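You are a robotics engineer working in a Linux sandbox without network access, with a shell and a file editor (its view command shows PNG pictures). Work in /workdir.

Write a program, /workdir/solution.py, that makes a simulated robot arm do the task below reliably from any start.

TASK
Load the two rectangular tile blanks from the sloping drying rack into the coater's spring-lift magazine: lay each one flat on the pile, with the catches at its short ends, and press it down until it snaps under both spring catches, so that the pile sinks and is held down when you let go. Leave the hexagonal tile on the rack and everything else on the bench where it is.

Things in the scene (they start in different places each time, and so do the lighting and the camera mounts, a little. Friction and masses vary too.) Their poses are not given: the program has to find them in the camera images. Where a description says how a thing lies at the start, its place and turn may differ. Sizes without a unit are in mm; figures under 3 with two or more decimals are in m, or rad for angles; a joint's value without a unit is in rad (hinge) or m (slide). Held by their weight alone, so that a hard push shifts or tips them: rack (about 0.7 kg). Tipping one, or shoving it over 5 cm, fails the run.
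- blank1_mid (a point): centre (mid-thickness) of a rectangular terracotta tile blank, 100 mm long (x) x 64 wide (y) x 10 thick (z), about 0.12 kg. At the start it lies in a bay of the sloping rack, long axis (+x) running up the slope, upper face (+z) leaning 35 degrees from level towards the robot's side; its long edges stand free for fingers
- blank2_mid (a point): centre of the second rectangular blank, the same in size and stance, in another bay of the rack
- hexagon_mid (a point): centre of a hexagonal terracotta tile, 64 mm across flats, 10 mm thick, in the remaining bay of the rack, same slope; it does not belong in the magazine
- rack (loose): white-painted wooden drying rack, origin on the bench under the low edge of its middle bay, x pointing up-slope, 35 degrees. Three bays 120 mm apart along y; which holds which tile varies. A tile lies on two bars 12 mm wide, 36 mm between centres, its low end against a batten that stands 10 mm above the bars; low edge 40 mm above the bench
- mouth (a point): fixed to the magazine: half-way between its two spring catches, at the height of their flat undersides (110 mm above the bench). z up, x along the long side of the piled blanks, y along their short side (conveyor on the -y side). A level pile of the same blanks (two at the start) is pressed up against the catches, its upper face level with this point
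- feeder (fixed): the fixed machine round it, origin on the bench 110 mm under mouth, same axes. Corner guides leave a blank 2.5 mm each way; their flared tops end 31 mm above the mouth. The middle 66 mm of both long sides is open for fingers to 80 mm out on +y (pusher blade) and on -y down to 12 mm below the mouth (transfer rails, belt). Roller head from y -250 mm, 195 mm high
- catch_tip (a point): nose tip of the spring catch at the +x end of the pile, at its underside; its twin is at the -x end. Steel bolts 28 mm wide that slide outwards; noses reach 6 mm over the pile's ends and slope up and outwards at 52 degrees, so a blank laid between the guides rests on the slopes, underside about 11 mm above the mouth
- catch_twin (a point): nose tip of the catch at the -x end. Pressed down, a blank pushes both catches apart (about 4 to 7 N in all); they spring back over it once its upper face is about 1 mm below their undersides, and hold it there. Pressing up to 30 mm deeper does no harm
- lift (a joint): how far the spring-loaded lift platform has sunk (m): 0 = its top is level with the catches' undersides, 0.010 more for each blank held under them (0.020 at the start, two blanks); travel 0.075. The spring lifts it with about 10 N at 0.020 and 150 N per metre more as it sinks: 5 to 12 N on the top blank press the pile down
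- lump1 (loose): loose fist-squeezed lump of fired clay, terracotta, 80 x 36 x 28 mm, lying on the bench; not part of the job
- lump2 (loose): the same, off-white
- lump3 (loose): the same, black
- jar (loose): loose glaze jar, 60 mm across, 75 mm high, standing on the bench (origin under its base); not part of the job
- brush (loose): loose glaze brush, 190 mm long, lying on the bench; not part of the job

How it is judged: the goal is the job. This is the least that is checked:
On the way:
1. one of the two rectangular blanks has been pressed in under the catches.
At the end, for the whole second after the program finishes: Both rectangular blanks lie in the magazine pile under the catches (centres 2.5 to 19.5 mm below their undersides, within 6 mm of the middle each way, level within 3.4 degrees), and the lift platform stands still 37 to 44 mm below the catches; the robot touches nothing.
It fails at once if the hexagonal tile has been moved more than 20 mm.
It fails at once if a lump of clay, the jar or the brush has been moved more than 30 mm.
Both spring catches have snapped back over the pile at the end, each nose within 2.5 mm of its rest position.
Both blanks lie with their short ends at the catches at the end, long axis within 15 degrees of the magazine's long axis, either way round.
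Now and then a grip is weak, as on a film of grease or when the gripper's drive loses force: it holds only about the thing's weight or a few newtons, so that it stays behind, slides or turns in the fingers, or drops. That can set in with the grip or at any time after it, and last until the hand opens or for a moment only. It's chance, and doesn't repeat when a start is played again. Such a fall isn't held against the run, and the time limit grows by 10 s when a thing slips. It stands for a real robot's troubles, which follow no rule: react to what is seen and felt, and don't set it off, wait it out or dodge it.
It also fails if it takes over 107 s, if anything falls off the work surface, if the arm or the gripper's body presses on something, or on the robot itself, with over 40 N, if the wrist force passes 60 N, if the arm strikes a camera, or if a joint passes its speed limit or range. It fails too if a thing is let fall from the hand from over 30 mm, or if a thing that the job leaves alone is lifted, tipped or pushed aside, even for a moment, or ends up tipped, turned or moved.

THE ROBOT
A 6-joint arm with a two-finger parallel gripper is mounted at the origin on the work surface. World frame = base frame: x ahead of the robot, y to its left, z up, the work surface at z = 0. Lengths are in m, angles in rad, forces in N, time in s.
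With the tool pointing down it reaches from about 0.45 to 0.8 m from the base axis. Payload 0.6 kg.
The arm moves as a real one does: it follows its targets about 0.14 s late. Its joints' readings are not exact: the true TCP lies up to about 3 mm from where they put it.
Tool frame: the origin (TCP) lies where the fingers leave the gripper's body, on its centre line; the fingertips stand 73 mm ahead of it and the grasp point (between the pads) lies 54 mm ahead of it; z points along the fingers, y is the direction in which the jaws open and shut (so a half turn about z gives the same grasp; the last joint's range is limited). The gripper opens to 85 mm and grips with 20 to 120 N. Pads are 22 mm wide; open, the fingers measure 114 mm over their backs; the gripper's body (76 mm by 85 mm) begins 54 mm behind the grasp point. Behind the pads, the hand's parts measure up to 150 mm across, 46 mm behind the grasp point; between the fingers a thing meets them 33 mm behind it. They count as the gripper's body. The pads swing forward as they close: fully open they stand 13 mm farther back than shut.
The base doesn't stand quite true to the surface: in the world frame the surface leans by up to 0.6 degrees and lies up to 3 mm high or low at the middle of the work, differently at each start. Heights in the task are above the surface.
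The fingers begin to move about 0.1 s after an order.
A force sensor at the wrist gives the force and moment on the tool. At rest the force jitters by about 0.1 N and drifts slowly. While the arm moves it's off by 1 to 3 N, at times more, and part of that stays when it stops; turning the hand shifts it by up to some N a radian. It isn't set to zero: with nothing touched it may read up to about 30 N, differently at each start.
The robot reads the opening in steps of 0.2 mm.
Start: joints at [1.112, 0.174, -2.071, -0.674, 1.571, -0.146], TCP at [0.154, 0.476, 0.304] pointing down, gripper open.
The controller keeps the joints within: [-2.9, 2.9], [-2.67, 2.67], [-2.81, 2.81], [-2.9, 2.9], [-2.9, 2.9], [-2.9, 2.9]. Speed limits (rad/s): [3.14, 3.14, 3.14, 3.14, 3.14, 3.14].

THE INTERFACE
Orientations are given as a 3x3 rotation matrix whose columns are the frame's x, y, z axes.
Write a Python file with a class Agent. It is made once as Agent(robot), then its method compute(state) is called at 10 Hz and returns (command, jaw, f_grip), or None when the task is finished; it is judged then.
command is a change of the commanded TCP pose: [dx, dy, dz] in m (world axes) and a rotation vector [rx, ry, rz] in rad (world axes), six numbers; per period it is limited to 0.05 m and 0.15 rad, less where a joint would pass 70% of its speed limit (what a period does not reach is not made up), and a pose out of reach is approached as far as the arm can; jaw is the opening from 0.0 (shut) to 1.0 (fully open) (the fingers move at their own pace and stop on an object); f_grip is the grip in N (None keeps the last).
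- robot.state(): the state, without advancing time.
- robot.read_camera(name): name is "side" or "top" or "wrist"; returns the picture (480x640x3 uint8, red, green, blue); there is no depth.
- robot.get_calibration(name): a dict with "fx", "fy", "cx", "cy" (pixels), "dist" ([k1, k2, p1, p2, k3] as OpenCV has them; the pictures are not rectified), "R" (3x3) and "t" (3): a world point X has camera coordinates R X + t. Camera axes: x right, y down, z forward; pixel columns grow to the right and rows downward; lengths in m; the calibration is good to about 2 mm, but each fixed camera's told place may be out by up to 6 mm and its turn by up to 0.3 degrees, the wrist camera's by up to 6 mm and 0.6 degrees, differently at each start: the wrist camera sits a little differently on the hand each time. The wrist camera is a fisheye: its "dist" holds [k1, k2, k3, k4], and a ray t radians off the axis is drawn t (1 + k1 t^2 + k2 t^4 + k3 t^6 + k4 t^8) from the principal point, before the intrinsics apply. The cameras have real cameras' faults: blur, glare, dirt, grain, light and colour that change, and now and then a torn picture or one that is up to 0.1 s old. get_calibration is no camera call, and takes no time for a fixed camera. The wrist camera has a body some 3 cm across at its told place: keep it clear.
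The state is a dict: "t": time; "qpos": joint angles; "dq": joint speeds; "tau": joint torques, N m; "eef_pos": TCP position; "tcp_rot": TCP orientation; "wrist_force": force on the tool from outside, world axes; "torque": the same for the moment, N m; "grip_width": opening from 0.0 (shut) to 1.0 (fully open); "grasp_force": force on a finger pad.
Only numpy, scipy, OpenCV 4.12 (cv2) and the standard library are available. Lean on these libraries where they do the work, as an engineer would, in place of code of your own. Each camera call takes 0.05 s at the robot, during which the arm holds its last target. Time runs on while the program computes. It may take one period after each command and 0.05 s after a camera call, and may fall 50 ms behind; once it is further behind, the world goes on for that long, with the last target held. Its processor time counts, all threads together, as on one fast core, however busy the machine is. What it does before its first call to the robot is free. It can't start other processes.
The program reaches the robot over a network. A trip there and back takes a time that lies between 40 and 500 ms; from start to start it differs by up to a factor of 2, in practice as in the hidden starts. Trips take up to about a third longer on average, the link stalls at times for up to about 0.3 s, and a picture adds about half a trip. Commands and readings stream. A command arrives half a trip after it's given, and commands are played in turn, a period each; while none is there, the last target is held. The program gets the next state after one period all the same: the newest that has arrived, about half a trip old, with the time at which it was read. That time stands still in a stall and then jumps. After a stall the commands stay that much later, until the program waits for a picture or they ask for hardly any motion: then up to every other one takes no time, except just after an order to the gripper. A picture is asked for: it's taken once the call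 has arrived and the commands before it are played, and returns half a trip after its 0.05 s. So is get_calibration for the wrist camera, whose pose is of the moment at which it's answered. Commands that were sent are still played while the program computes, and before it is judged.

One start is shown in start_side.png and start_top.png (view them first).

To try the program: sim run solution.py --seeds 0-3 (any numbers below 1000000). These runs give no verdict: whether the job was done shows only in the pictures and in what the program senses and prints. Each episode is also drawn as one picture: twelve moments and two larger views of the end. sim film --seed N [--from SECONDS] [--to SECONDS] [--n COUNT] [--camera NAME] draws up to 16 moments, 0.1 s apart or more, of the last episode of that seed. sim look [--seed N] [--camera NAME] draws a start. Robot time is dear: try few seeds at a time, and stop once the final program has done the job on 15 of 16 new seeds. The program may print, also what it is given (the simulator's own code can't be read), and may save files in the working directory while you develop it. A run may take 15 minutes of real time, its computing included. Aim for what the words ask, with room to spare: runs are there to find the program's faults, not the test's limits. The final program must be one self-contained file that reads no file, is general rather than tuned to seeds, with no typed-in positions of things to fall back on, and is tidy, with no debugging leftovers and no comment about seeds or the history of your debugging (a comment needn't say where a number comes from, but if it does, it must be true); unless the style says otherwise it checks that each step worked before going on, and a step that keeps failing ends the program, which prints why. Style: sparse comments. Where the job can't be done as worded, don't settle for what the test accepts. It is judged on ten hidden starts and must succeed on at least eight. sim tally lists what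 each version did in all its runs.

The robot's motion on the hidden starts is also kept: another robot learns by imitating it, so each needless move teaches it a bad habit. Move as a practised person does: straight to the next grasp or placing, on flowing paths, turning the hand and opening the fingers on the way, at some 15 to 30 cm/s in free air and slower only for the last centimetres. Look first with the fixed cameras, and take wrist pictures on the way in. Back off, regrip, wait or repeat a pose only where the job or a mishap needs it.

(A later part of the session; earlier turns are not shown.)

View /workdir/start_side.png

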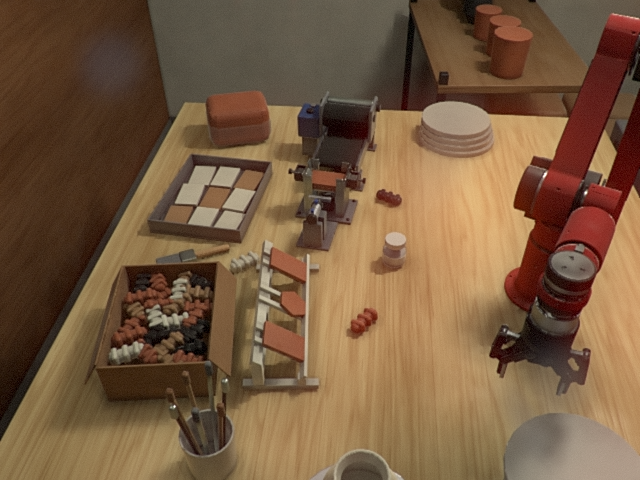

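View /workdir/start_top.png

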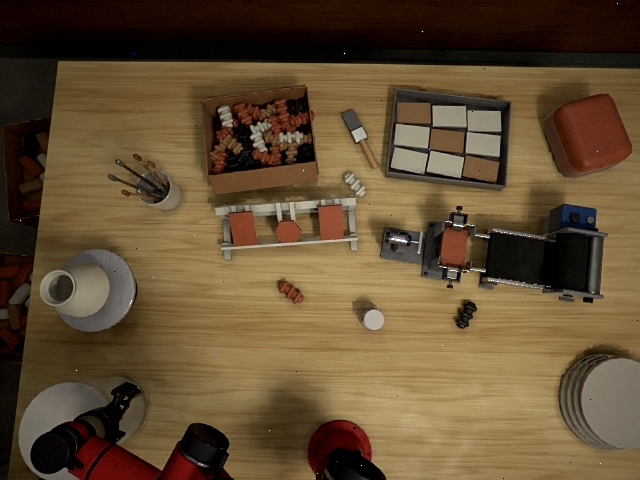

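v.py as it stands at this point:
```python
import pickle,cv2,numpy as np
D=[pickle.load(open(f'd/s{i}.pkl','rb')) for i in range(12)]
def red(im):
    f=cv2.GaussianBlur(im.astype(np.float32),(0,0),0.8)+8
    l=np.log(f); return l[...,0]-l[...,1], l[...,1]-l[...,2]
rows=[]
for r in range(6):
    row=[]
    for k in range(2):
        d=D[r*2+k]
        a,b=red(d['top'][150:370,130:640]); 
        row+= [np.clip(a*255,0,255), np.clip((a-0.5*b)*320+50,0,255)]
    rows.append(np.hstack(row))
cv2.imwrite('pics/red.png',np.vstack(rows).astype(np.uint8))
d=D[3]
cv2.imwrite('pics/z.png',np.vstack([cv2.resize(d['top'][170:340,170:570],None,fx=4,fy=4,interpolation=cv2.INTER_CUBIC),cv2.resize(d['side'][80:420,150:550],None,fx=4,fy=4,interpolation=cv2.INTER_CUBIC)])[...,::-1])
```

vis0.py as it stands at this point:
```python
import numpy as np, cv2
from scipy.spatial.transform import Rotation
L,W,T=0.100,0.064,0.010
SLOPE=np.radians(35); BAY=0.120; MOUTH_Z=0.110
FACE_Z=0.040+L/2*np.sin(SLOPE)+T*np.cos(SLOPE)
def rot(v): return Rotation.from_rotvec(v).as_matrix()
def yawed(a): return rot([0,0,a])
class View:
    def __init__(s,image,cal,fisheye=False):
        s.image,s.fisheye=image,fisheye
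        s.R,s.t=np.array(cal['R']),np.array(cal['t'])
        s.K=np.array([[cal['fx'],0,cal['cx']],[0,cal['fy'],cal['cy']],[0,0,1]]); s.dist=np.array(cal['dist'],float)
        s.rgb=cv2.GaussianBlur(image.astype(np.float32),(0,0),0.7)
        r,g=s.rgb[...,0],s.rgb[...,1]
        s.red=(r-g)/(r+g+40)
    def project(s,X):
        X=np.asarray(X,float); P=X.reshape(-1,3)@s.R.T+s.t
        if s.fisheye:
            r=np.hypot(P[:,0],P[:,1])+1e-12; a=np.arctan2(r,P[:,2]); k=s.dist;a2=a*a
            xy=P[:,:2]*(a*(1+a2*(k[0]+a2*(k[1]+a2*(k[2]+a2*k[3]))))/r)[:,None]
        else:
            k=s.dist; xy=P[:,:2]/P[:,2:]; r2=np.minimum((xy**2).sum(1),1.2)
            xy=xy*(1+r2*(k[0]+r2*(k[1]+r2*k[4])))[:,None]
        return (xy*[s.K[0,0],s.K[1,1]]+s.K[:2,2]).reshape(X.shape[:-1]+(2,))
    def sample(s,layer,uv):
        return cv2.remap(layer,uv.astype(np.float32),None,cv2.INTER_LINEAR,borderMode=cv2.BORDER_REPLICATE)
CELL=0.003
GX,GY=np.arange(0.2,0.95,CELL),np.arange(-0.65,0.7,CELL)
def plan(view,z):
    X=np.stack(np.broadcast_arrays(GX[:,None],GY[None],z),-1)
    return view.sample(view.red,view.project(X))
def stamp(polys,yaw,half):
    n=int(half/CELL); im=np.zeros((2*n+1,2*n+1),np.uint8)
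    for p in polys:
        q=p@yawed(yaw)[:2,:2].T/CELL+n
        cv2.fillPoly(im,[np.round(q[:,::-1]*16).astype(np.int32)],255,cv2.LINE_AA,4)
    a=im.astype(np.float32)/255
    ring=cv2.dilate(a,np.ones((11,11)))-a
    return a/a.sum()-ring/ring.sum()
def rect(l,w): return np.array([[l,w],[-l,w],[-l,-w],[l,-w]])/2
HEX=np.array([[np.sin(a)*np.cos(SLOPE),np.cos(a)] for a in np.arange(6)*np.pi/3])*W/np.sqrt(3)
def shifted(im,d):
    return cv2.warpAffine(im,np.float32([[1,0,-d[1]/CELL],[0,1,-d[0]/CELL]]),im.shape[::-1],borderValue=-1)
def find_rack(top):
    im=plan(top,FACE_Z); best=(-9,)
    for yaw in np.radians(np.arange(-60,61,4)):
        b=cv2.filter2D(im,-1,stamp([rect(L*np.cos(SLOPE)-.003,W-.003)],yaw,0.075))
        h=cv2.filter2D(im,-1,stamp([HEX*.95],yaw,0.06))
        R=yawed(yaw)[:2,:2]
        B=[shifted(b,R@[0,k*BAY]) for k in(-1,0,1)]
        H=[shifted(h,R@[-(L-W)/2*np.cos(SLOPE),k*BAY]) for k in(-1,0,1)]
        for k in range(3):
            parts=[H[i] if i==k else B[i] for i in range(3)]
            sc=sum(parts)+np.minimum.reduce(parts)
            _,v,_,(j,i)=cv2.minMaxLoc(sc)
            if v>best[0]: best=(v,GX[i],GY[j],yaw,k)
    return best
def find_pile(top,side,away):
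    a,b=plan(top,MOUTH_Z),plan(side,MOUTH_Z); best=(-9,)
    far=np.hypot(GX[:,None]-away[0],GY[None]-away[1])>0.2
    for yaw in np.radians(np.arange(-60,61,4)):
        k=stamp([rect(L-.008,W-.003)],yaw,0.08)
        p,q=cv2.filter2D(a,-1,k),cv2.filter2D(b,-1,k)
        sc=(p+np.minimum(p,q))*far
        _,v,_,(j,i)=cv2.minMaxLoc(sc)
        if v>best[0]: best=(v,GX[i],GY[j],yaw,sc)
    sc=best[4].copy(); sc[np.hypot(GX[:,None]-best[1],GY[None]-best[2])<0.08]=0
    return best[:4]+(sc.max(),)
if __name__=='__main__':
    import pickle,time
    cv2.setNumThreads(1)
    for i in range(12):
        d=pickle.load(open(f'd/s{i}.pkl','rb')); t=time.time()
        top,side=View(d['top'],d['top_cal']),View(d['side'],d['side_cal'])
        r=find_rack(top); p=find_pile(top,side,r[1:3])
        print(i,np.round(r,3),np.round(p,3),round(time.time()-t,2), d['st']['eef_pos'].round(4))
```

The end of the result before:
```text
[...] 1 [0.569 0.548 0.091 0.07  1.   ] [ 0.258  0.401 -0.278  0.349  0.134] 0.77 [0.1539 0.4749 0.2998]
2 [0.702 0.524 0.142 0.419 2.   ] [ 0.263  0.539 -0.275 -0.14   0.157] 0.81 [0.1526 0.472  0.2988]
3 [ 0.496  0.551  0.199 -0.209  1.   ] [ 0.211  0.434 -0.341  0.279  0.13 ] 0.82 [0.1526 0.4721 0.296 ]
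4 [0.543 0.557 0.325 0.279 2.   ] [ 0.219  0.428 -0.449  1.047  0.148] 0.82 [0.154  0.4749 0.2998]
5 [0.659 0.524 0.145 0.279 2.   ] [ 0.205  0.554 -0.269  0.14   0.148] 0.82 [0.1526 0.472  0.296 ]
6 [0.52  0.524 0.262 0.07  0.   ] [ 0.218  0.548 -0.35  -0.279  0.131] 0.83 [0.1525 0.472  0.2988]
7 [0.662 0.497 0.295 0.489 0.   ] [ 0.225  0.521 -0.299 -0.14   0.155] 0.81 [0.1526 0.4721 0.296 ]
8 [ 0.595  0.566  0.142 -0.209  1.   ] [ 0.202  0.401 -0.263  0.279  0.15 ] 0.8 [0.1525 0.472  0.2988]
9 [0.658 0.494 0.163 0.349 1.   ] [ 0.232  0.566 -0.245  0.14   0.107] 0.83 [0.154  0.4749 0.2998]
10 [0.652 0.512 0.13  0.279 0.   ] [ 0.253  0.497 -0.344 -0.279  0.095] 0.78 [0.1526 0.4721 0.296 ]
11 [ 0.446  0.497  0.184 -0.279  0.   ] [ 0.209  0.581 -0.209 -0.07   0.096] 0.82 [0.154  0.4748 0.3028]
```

```bash
cd /workdir; python3 - <<'E'
s=open('vis0.py').read()
a=s.index('def find_pile'); b=s.index("if __name__")
s=s[:a]+'''def find_pile(top,side,away):
    a,b=plan(top,MOUTH_Z),plan(side,MOUTH_Z); best=(-9,)
    grey=plan(top,MOUTH_Z-.012,np.log(top.rgb[...,1]+20))
    far=np.hypot(GX[:,None]-away[0],GY[None]-away[1])>0.2
    for yaw in np.radians(np.arange(-45,46,3)):
        k=stamp([rect(L-.008,W-.003)],yaw,0.08)
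        p,q=cv2.filter2D(a,-1,k),cv2.filter2D(b,-1,k)
        belt=shifted(-cv2.filter2D(grey,-1,stamp([rect(0.11,0.2)],yaw,0.15)),yawed(yaw)[:2,:2]@[0,-0.19])
        sc=(p+np.minimum(p,q)+0.3*belt)*far
        _,v,_,(j,i)=cv2.minMaxLoc(sc)
        if v>best[0]: best=(v,GX[i],GY[j],yaw,sc)
    sc=best[4].copy(); sc[np.hypot(GX[:,None]-best[1],GY[None]-best[2])<0.08]=0
    return best[:4]+(sc.max(),)
'''+s[b:]
s=s.replace("def plan(view,z):","def plan(view,z,layer=None):").replace("view.sample(view.red,view.project(X))","view.sample(view.red if layer is None else layer,view.project(X))").replace("(r+g+40)","(r+g+80)")
open('vis0.py','w').write(s)
E
python3 vis0.py
cat > ex1.py <<'E'
import pickle,os,sys
exec(open('/workdir/vis0.py').read().split("if __name__")[0])
FLIP=np.diag([1.,-1,-1])
class Agent:
    def __init__(s,robot):
        s.r=robot; s.g=None; s.log=[]; s.pics=[]; s.jaw=1.0
    def compute(s,st):
        s.st=st
        if s.g is None:
            s.p=st['eef_pos'].copy(); s.R=st['tcp_rot'].copy(); s.g=s.run()
        c=next(s.g,None)
        s.log.append((dict(st),s.p.copy(),s.R.copy()))
        if c is None:
            pickle.dump((s.log,s.pics),open('d/e%d.pkl'%len([f for f in os.listdir('d') if f[0]=='e']),'wb')); return None
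        return c,s.jaw,60
    def step(s,p,R):
        c=np.r_[p-s.p,Rotation.from_matrix(R@s.R.T).as_rotvec()]; s.p,s.R=p,R; return c
    def move(s,p,R,v=0.2):
        p0,R0=s.p,s.R; w=Rotation.from_matrix(R@R0.T).as_rotvec()
        n=int(max(np.linalg.norm(p-p0)/v*10*1.3,np.linalg.norm(w)/0.06,5))
        for i in range(1,n+1):
            u=i/n; u=u*u*(3-2*u)
            yield s.step(p0+(p-p0)*u,rot(w*u)@R0)
    def wait(s,n):
        for i in range(n): yield np.zeros(6)
    def pic(s):
        yield from s.wait(4)
        im=s.r.read_camera('wrist'); st=s.r.state(); s.pics.append((im,s.r.get_calibration('wrist'),st))
        print(st['t'],(st['eef_pos']-s.p).round(4),st['qpos'].round(2),st['wrist_force'].round(1))
    def run(s):
        top,side=[View(s.r.read_camera(c),s.r.get_calibration(c)) for c in('top','side')]
        _,x,y,yaw,k=find_rack(top); _,mx,my,myaw,_=find_pile(top,side,(x,y))
        Rt=yawed(yaw)@rot([0,-SLOPE,0])
        c=[np.array([x,y,FACE_Z])+Rt[:,1]*BAY*(i-1) for i in(2,1,0) if i!=k][0]
        yield from s.move(c+Rt[:,2]*0.15,Rt@FLIP); yield from s.pic()
        yield from s.move(c+Rt[:,2]*0.10,Rt@FLIP); yield from s.pic()
        yield from s.move(c+Rt[:,2]*0.15+[0,0,.06],Rt@FLIP)
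        Rm=yawed(myaw); m=np.array([mx,my,MOUTH_Z])
        yield from s.move(m+Rm@[0,.09,.14],Rm@FLIP); yield from s.pic()
        yield from s.move(m+Rm@[-.06,0,.14],Rm@FLIP); yield from s.pic()
        s.jaw=0.75
        yield from s.move(m+Rm@[0,0,.11],Rm@FLIP); yield from s.pic()
        s.jaw=0.
        yield from s.move(m+Rm@[0,0,.11],Rm@FLIP);yield from s.wait(5); yield from s.pic()
E
sim run ex1.py --seeds 3
```

```text
0 [ 0.326  0.545  0.166 -0.07   1.   ] [ 0.423  0.557 -0.326 -0.262  0.135] 1.05 [0.1526 0.472  0.2988]
1 [0.507 0.548 0.091 0.07  1.   ] [ 0.408  0.404 -0.278  0.105  0.162] 1.0 [0.1539 0.4749 0.2998]
2 [0.585 0.524 0.142 0.419 2.   ] [ 0.449  0.539 -0.275 -0.209  0.209] 1.02 [0.1526 0.472  0.2988]
3 [ 0.451  0.551  0.199 -0.209  1.   ] [ 0.352  0.437 -0.341 -0.052  0.182] 0.98 [0.1526 0.4721 0.296 ]
4 [0.46  0.557 0.325 0.279 2.   ] [ 0.422  0.524 -0.167 -0.209  0.243] 1.0 [0.154  0.4749 0.2998]
5 [0.549 0.524 0.145 0.279 2.   ] [ 0.389  0.563 -0.269 -0.052  0.22 ] 0.98 [0.1526 0.472  0.296 ]
6 [0.455 0.524 0.262 0.07  0.   ] [ 0.424  0.545 -0.353 -0.209  0.171] 1.0 [0.1525 0.472  0.2988]
7 [0.561 0.497 0.295 0.489 0.   ] [ 0.445  0.521 -0.299 -0.157  0.198] 0.96 [0.1526 0.4721 0.296 ]
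8 [ 0.52   0.563  0.142 -0.14   1.   ] [ 0.401  0.401 -0.269  0.105  0.226] 0.96 [0.1525 0.472  0.2988]
9 [0.596 0.494 0.163 0.349 1.   ] [ 0.402  0.566 -0.245  0.052  0.184] 0.99 [0.154  0.4749 0.2998]
10 [0.584 0.512 0.13  0.279 0.   ] [ 0.464  0.494 -0.347 -0.209  0.15 ] 1.01 [0.1526 0.4721 0.296 ]
11 [ 0.411  0.497  0.184 -0.279  0.   ] [ 0.295  0.587 -0.209 -0.209  0.105] 1.04 [0.154  0.4748 0.3028]
seed 3: ran (16.27 s, 0.96 s of it while the program computed)
  peaks (forces smoothed over 0.04 s; joint_speed as a share of its limit): {'wrist_N': 1.45, 'joint_speed': 0.42}
  printed:
    5.125 [0.0017 0.0037 0.008 ] [ 0.08  1.02 -2.53 -2.61  1.69 -0.17] [ 5.1 -0.7  0.4]
    6.4583 [0.0017 0.0035 0.0081] [ 0.09  1.14 -2.38 -2.57  1.68 -0.15] [ 5.1 -0.9  0.4]
    10.0083 [0.0015 0.0038 0.0076] [-0.42  0.49 -1.82 -0.76  1.58 -0.37] [ 5.  -1.4 -0.1]
    11.55 [0.0019 0.0039 0.0079] [-0.61  0.43 -1.92 -0.8   1.58 -0.56] [ 5.1 -1.3 -0.2]
    12.9 [0.0016 0.0034 0.0082] [-0.56  0.61 -1.74 -0.8   1.58 -0.51] [ 5.1 -1.  -0.2]
    14.7417 [0.0017 0.0035 0.0079] [-0.56  0.61 -1.74 -0.79  1.58 -0.51] [ 4.9 -1.1 -0.2]
seed 3 drawn, picture: /workdir/pics/film_13_3.png
1 run
```

```bash
cd /workdir; cat > v.py <<'E'
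import pickle,cv2,numpy as np
from scipy.spatial.transform import Rotation as Ro
log,pics=pickle.load(open('d/e0.pkl','rb'))
np.set_printoptions(suppress=True,linewidth=200)
for st,p,R in log[:70]+log[-30:]:
    print(round(st['t'],2),(st['eef_pos']*1000).round(1),((st['eef_pos']-p)*1000).round(1),np.degrees(Ro.from_matrix(st['tcp_rot']@R.T).as_rotvec()).round(2),st['wrist_force'].round(1),round(st['grip_width'],2),round(st['grasp_force'],1))
cv2.imwrite('pics/w.png',np.vstack([np.hstack([pics[r*3+k][0] for k in range(3)]) for r in range(2)])[...,::-1])
E
python3 v.py
```

View /workdir/pics/w.png

View /workdir/pics/film_13_3.png

```text
0.0 [152.6 472.  296. ] [-0.9  1.1  0.3] [-0.08  0.09  0.18] [ 5.  -0.1  0.3] 1.0 0.0
1.53 [152.6 472.  295.8] [-3.7  4.4  1.1] [-0.35  0.35  0.69] [ 5.1 -0.2  0.1] 1.0 0.0
1.63 [152.6 472.  295.8] [-8.1  9.7  2.5] [-0.75  0.77  1.52] [ 4.9 -0.3 -0.1] 1.0 0.0
1.73 [152.9 472.1 296.3] [-13.8  17.1   5. ] [-1.17  1.27  2.61] [ 5.2 -0.6 -0.2] 1.0 0.0
1.83 [155.2 472.  299.3] [-18.8  25.9  10.4] [-1.22  1.57  3.72] [ 4.7 -0.7  0.5] 1.0 0.0
1.93 [158.3 469.2 300. ] [-24.4  33.6  14.1] [-1.56  1.99  4.82] [ 4.9 -0.5 -0.2] 1.0 0.0
2.04 [163.7 463.4 299.4] [-28.8  39.7  16.7] [-1.87  2.34  5.69] [ 4.  -0.2  0.3] 1.0 0.0
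2.13 [169.4 456.8 298. ] [-33.9  46.3  18.9] [-2.31  2.78  6.69] [ 4.4 -0.5  0.6] 1.0 0.0
2.23 [176.3 448.4 295.7] [-38.7  52.1  20.5] [-2.76  3.21  7.59] [ 5.1 -0.4  0.5] 1.0 0.0
2.33 [184.9 438.4 293.1] [-42.6  57.2  22.1] [-3.11  3.54  8.36] [ 5.6  0.5 -0. ] 1.0 0.0
2.43 [194.6 426.7 290. ] [-46.   61.5  23.3] [-3.43  3.83  9.01] [ 5.  -0.6  1.4] 1.0 0.0
2.53 [205.5 413.7 286.7] [-48.8  65.1  24.6] [-3.69  4.05  9.56] [ 4.6 -0.6  0.8] 1.0 0.0
2.64 [218.4 398.6 283.4] [-49.9  67.1  26. ] [-3.73  4.04  9.81] [ 6.7  0.7 -1.1] 1.0 0.0
2.74 [231.  383.6 279.3] [-51.6  69.4  26.7] [-3.91  4.17 10.11] [5.6 0.1 0.5] 1.0 0.0
2.83 [243.2 369.2 275.5] [-53.8  72.5  27.6] [-4.13  4.33 10.56] [5.3 0.1 0.7] 1.0 0.0
2.93 [257.  352.8 271.1] [-54.4  73.7  28. ] [-4.23  4.34 10.72] [ 4.8 -0.4 -0.2] 1.0 0.0
3.03 [271.3 335.9 266.6] [-54.3  74.1  28.3] [-4.33  4.27 10.75] [ 4.6 -1.1 -0.3] 1.0 0.0
3.13 [285.8 318.8 262. ] [-53.9  74.   28.3] [-4.35  4.19 10.7 ] [4.4 0.1 0.1] 1.0 0.0
3.24 [301.7 300.  256.9] [-51.7  71.8  27.8] [-4.22  3.95 10.33] [ 5.7 -1.5 -0.1] 1.0 0.0
3.34 [316.3 282.6 252.1] [-50.2  70.4  27.5] [-4.16  3.78 10.08] [ 4.7 -1.7 -0.4] 1.0 0.0
3.43 [329.5 266.8 247.8] [-49.4  69.7  27.3] [-4.16  3.69  9.96] [ 3.8 -0.3  0.9] 1.0 0.0
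3.53 [343.7 249.7 243.1] [-47.   66.9  26.5] [-4.02  3.45  9.52] [4.6 0.3 0.1] 1.0 0.0
3.63 [357.4 233.1 238.5] [-44.1  63.4  25.5] [-3.83  3.16  8.98] [ 6.  -0.9  0.2] 1.0 0.0
3.74 [371.1 215.6 233.4] [-40.1  57.8  23.6] [-3.53  2.81  8.14] [ 5.3 -0.6  1.3] 1.0 0.0
3.83 [382.5 201.6 229.5] [-37.4  54.3  22.7] [-3.33  2.54  7.6 ] [ 5.7 -0.   0.2] 1.0 0.0
3.94 [395.1 186.1 225.3] [-32.2  47.8  20.9] [-2.92  2.01  6.62] [4.8 0.  1. ] 1.0 0.0
4.04 [405.8 172.9 221.7] [-27.5  41.8  19.2] [-2.56  1.54  5.73] [ 5.8 -1.5  0.6] 1.0 0.0
4.14 [415.3 161.  218.4] [-22.3  35.3  17.4] [-2.12  1.03  4.73] [ 5.7 -1.3 -0.4] 1.0 0.0
4.23 [423.1 151.4 215.8] [-17.3  28.9  15.7] [-1.69  0.54  3.77] [ 6.1 -0.8  0. ] 1.0 0.0
4.34 [430.3 141.8 212.9] [-11.   20.5  13.1] [-1.07 -0.02  2.49] [ 5.1 -1.8 -0.1] 1.0 0.0
4.42 [434.8 135.8 211. ] [-6.5 14.5 11.3] [-0.64 -0.41  1.58] [ 5.2 -0.9  0.5] 1.0 0.0
4.53 [439.2 130.  209.3] [-2.1  8.7  9.6] [-0.22 -0.81  0.69] [ 4.6 -0.7  0.2] 1.0 0.0
4.63 [441.7 126.7 208.3] [0.4 5.5 8.6] [ 0.02 -1.03  0.2 ] [ 4.7 -0.9  0.2] 1.0 0.0
4.73 [442.7 125.4 207.9] [1.4 4.1 8.2] [ 0.13 -1.13 -0.  ] [ 4.9 -1.   0.3] 1.0 0.0
4.83 [442.9 125.2 207.9] [-1.3  3.1 12.4] [ 0.17 -1.16 -0.05] [ 4.9 -0.8  0.2] 1.0 0.0
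5.38 [443.  124.8 207.7] [-8.   0.8 22.4] [ 0.18 -1.14 -0.09] [ 4.8 -1.   0.1] 1.0 0.0
5.48 [443.  124.8 207.7] [-16.1  -1.6  34.5] [ 0.18 -1.15 -0.09] [ 4.7 -1.1  0.5] 1.0 0.0
5.58 [444.2 124.9 206.4] [-21.8  -3.4  43.4] [ 0.21 -1.21 -0.12] [ 4.9 -1.   0.6] 1.0 0.0
5.68 [448.4 126.  200.7] [-20.5  -3.2  41.9] [ 0.23 -1.26 -0.13] [ 4.4 -0.9  1.4] 1.0 0.0
5.77 [453.7 127.5 192.4] [-15.2  -1.7  33.6] [ 0.22 -1.2  -0.13] [ 4.6 -0.9  1.2] 1.0 0.0
5.88 [461.4 129.7 180.3] [-7.4  0.5 21.5] [ 0.21 -1.13 -0.12] [4.6 0.1 0.2] 1.0 0.0
5.97 [466.9 131.3 171.4] [-1.9  2.1 12.6] [ 0.2  -1.06 -0.12] [ 5.7 -0.5 -0.1] 1.0 0.0
6.07 [469.4 132.1 167.7] [0.5 3.  8.9] [ 0.19 -1.07 -0.11] [ 4.9 -1.1  0.1] 1.0 0.0
6.17 [470.2 132.5 167. ] [3.4 3.9 0.8] [ 0.19 -1.14 -0.1 ] [ 5.  -1.1  0.6] 1.0 0.0
6.71 [470.6 132.7 166.8] [  8.8   5.6 -18.2] [ 0.18 -1.15 -0.09] [ 5.  -1.   0.3] 1.0 0.0
6.81 [470.6 132.7 166.7] [ 15.5   7.5 -42.5] [ 0.18 -1.14 -0.09] [ 5.  -0.6  0.8] 1.0 0.0
6.92 [469.7 132.6 169. ] [ 21.3   9.3 -64.6] [ 0.17 -1.04 -0.1 ] [ 5.8 -1.2 -0. ] 1.0 0.0
7.02 [467.1 132.  177.9] [ 23.8  10.2 -74.3] [ 0.14 -0.95 -0.1 ] [ 6.  -1.4 -0.4] 1.0 0.0
7.11 [463.  130.9 194.2] [ 21.7   9.6 -65.6] [ 0.15 -0.95 -0.09] [ 6.4 -0.3 -0.7] 1.0 0.0
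7.21 [457.3 129.2 217.2] [ 15.2   9.9 -42.4] [ 0.18 -1.26  0.03] [ 5.2 -0.5 -0.1] 1.0 0.0
7.31 [451.3 127.5 240.4] [  6.7  13.8 -19.1] [ 0.26 -2.06  0.38] [ 4.8 -1.8  0.3] 1.0 0.0
7.4 [446.6 126.3 257.1] [-1.7 21.7 -2.1] [ 0.39 -3.29  0.94] [ 4.5 -0.9  0.9] 1.0 0.0
7.5 [444.  125.2 266. ] [-9.3 32.5  7.2] [ 0.54 -4.65  1.66] [ 5.3 -0.9  1.4] 1.0 0.0
7.61 [444.1 122.5 267.1] [-15.2  44.2   8.7] [ 0.68 -5.82  2.41] [ 4.6 -0.5  0.5] 1.0 0.0
7.71 [445.9 116.9 266.1] [-20.5  55.1   8.3] [ 0.79 -6.89  3.08] [ 4.6 -0.8  0.3] 1.0 0.0
7.81 [449.4 108.2 265.6] [-24.7  64.8   8.4] [ 0.9  -7.96  3.67] [ 4.2 -2.1  0.8] 1.0 0.0
7.91 [454.2  96.7 265. ] [-28.2  73.    8.5] [ 0.98 -8.89  4.16] [ 4.2 -0.6  0.9] 1.0 0.0
8.01 [460.1  82.7 264.4] [-31.   79.6   8.5] [ 1.04 -9.64  4.56] [ 4.9 -0.9  0.5] 1.0 0.0
8.12 [467.4  65.1 263.6] [-32.6  83.2   8.4] [  1.06 -10.03   4.77] [ 5.4 -1.6  1. ] 1.0 0.0
8.21 [474.2  48.5 262.8] [-34.8  88.2   8.3] [  1.1  -10.58   5.06] [ 3.7 -1.4 -0.5] 1.0 0.0
8.31 [482.3  29.4 261.9] [-35.7  90.2   8.1] [  1.17 -10.78   5.19] [ 4.6 -0.6  0.9] 1.0 0.0
8.41 [490.7   9.  261. ] [-36.   90.6   7.8] [  1.16 -10.79   5.2 ] [ 4.9 -2.   0.6] 1.0 0.0
8.51 [499.3 -11.9 260. ] [-35.6  89.3   7.4] [  1.14 -10.61   5.11] [ 6.1 -1.3  0.8] 1.0 0.0
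8.61 [508.1 -33.1 259. ] [-34.5  86.4   7. ] [  1.1  -10.24   4.93] [ 5.5 -1.1  0.1] 1.0 0.0
8.71 [516.8 -54.2 258. ] [-32.8  82.    6.6] [ 1.04 -9.68  4.65] [ 5.8 -1.  -0.5] 1.0 0.0
8.81 [525.2 -74.7 257.1] [-30.5  75.9   6.2] [ 0.97 -8.94  4.28] [ 5.  -1.8  0.2] 1.0 0.0
8.91 [533.5 -94.3 257.2] [-27.2  68.2   6.7] [ 0.83 -8.13  3.81] [ 5.6 -1.9 -0.3] 1.0 0.0
9.01 [ 540.9 -112.5  256.3] [-23.6  58.9   6. ] [ 0.73 -7.    3.25] [ 6.  -1.7 -0.4] 1.0 0.0
9.12 [ 548.3 -130.4  255.4] [-18.6  46.8   5.4] [ 0.58 -5.56  2.51] [ 6.3 -1.6 -0.5] 1.0 0.0
9.21 [ 553.7 -143.6  254.8] [-14.   35.5   4.8] [ 0.44 -4.23  1.82] [ 5.2 -1.2  0.6] 1.0 0.0
10.67 [ 553.5 -197.3  257.6] [46.9 63.7  7.6] [-0.24 -1.08  0.06] [ 5.2 -0.8 -0.6] 1.0 0.0
10.76 [ 542.3 -212.8  257.9] [39.2 53.1  7.9] [-0.26 -1.1  -0.01] [ 5.4 -0.6 -1.3] 1.0 0.0
10.86 [ 529.2 -230.5  257.9] [26.1 35.3  7.9] [-0.27 -1.09 -0.07] [ 5.6 -0.5 -0.4] 1.0 0.0
10.96 [ 517.3 -246.4  258. ] [14.2 19.4  8. ] [-0.29 -1.09 -0.14] [ 4.4 -1.5  0.3] 1.0 0.0
11.05 [ 509.8 -256.4  258.1] [6.7 9.4 8.1] [-0.29 -1.1  -0.2 ] [ 4.5 -1.8  0.3] 1.0 0.0
11.16 [ 505.8 -261.3  258. ] [2.7 4.5 8. ] [-0.26 -1.12 -0.12] [ 4.7 -1.6 -0.3] 1.0 0.0
11.26 [ 505.2 -261.9  258. ] [-4.1  4.3 11.1] [-0.23 -1.14 -0.01] [ 5.2 -1.2 -0. ] 1.0 0.0
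11.81 [ 504.8 -262.2  257.9] [-19.3   4.7  18.5] [-0.23 -1.14  0.01] [ 5.  -1.  -0.4] 1.0 0.0
11.91 [ 504.8 -262.3  257.9] [-37.1   5.6  27.4] [-0.23 -1.14  0.01] [ 5.2 -1.2 -0.3] 1.0 0.0
12.01 [ 506.7 -262.8  257.5] [-50.1   5.8  34.3] [-0.27 -1.19 -0.03] [ 5.  -1.4 -0.1] 0.94 0.0
12.1 [ 513.7 -263.5  254.4] [-49.3   5.5  34.4] [-0.29 -1.23 -0.07] [ 4.1 -1.6  1.1] 0.79 0.0
12.21 [ 528.5 -264.2  246.5] [-34.5   4.8  26.5] [-0.23 -1.17 -0.04] [ 4.3 -1.4  1.1] 0.75 0.0
12.32 [ 545.6 -264.9  237.4] [-17.4   4.1  17.4] [-0.2  -1.17 -0.01] [ 5.1 -0.9 -0. ] 0.75 0.0
12.42 [ 557.3 -265.1  230.4] [-5.7  3.9 10.4] [-0.13 -1.09  0.03] [ 6.  -0.8 -0.8] 0.75 0.0
12.51 [ 562.3 -265.1  227.5] [-0.7  3.9  7.5] [-0.11 -1.05  0.03] [ 5.1 -0.9 -0.5] 0.75 0.0
12.62 [ 564.1 -265.6  228. ] [1.1 3.4 8. ] [-0.21 -1.16  0.  ] [ 5.4 -1.2  0.1] 0.75 0.0
13.16 [ 564.7 -265.5  228. ] [1.7 3.5 8. ] [-0.23 -1.15  0.  ] [ 4.8 -1.1 -0.2] 0.75 0.0
13.27 [ 564.7 -265.5  228. ] [1.7 3.5 8. ] [-0.23 -1.14  0.  ] [ 5.  -1.1 -0.3] 0.75 0.0
13.35 [ 564.7 -265.5  228. ] [1.7 3.5 8. ] [-0.23 -1.14  0.  ] [ 5.2 -1.4  0.2] 0.7 0.0
13.46 [ 564.7 -265.5  227.9] [1.7 3.5 7.9] [-0.23 -1.14  0.  ] [ 5.2 -1.2 -0.2] 0.51 0.0
13.56 [ 564.7 -265.5  227.9] [1.7 3.5 7.9] [-0.23 -1.14  0.  ] [ 4.9 -1.2 -0.5] 0.33 0.0
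13.66 [ 564.7 -265.5  227.9] [1.7 3.5 7.9] [-0.23 -1.14  0.  ] [ 4.9 -1.  -0.1] 0.16 0.0
13.76 [ 564.7 -265.5  227.9] [1.7 3.5 7.9] [-0.23 -1.14  0.  ] [ 5.  -1.  -0.1] 0.0 0.0
13.86 [ 564.7 -265.5  227.9] [1.7 3.5 7.9] [-0.23 -1.14  0.  ] [ 5.1 -1.4 -0.1] 0.0 0.0
13.97 [ 564.7 -265.5  227.9] [1.7 3.5 7.9] [-0.23 -1.14  0.  ] [ 5.1 -1.3 -0.2] 0.0 0.0
14.06 [ 564.7 -265.5  227.9] [1.7 3.5 7.9] [-0.23 -1.14  0.  ] [ 4.8 -1.3  0. ] 0.0 0.0
14.16 [ 564.7 -265.5  227.9] [1.7 3.5 7.9] [-0.23 -1.14  0.  ] [ 5.  -1.1  0. ] 0.0 0.0
14.26 [ 564.7 -265.5  227.9] [1.7 3.5 7.9] [-0.23 -1.14  0.  ] [ 4.9 -1.2 -0. ] 0.0 0.0
14.35 [ 564.7 -265.5  227.9] [1.7 3.5 7.9] [-0.22 -1.13  0.  ] [ 5.2 -1.6 -0.1] 0.0 0.0
14.46 [ 564.7 -265.5  227.9] [1.7 3.5 7.9] [-0.23 -1.13  0.  ] [ 5.  -1.2 -0.2] 0.0 0.0
```

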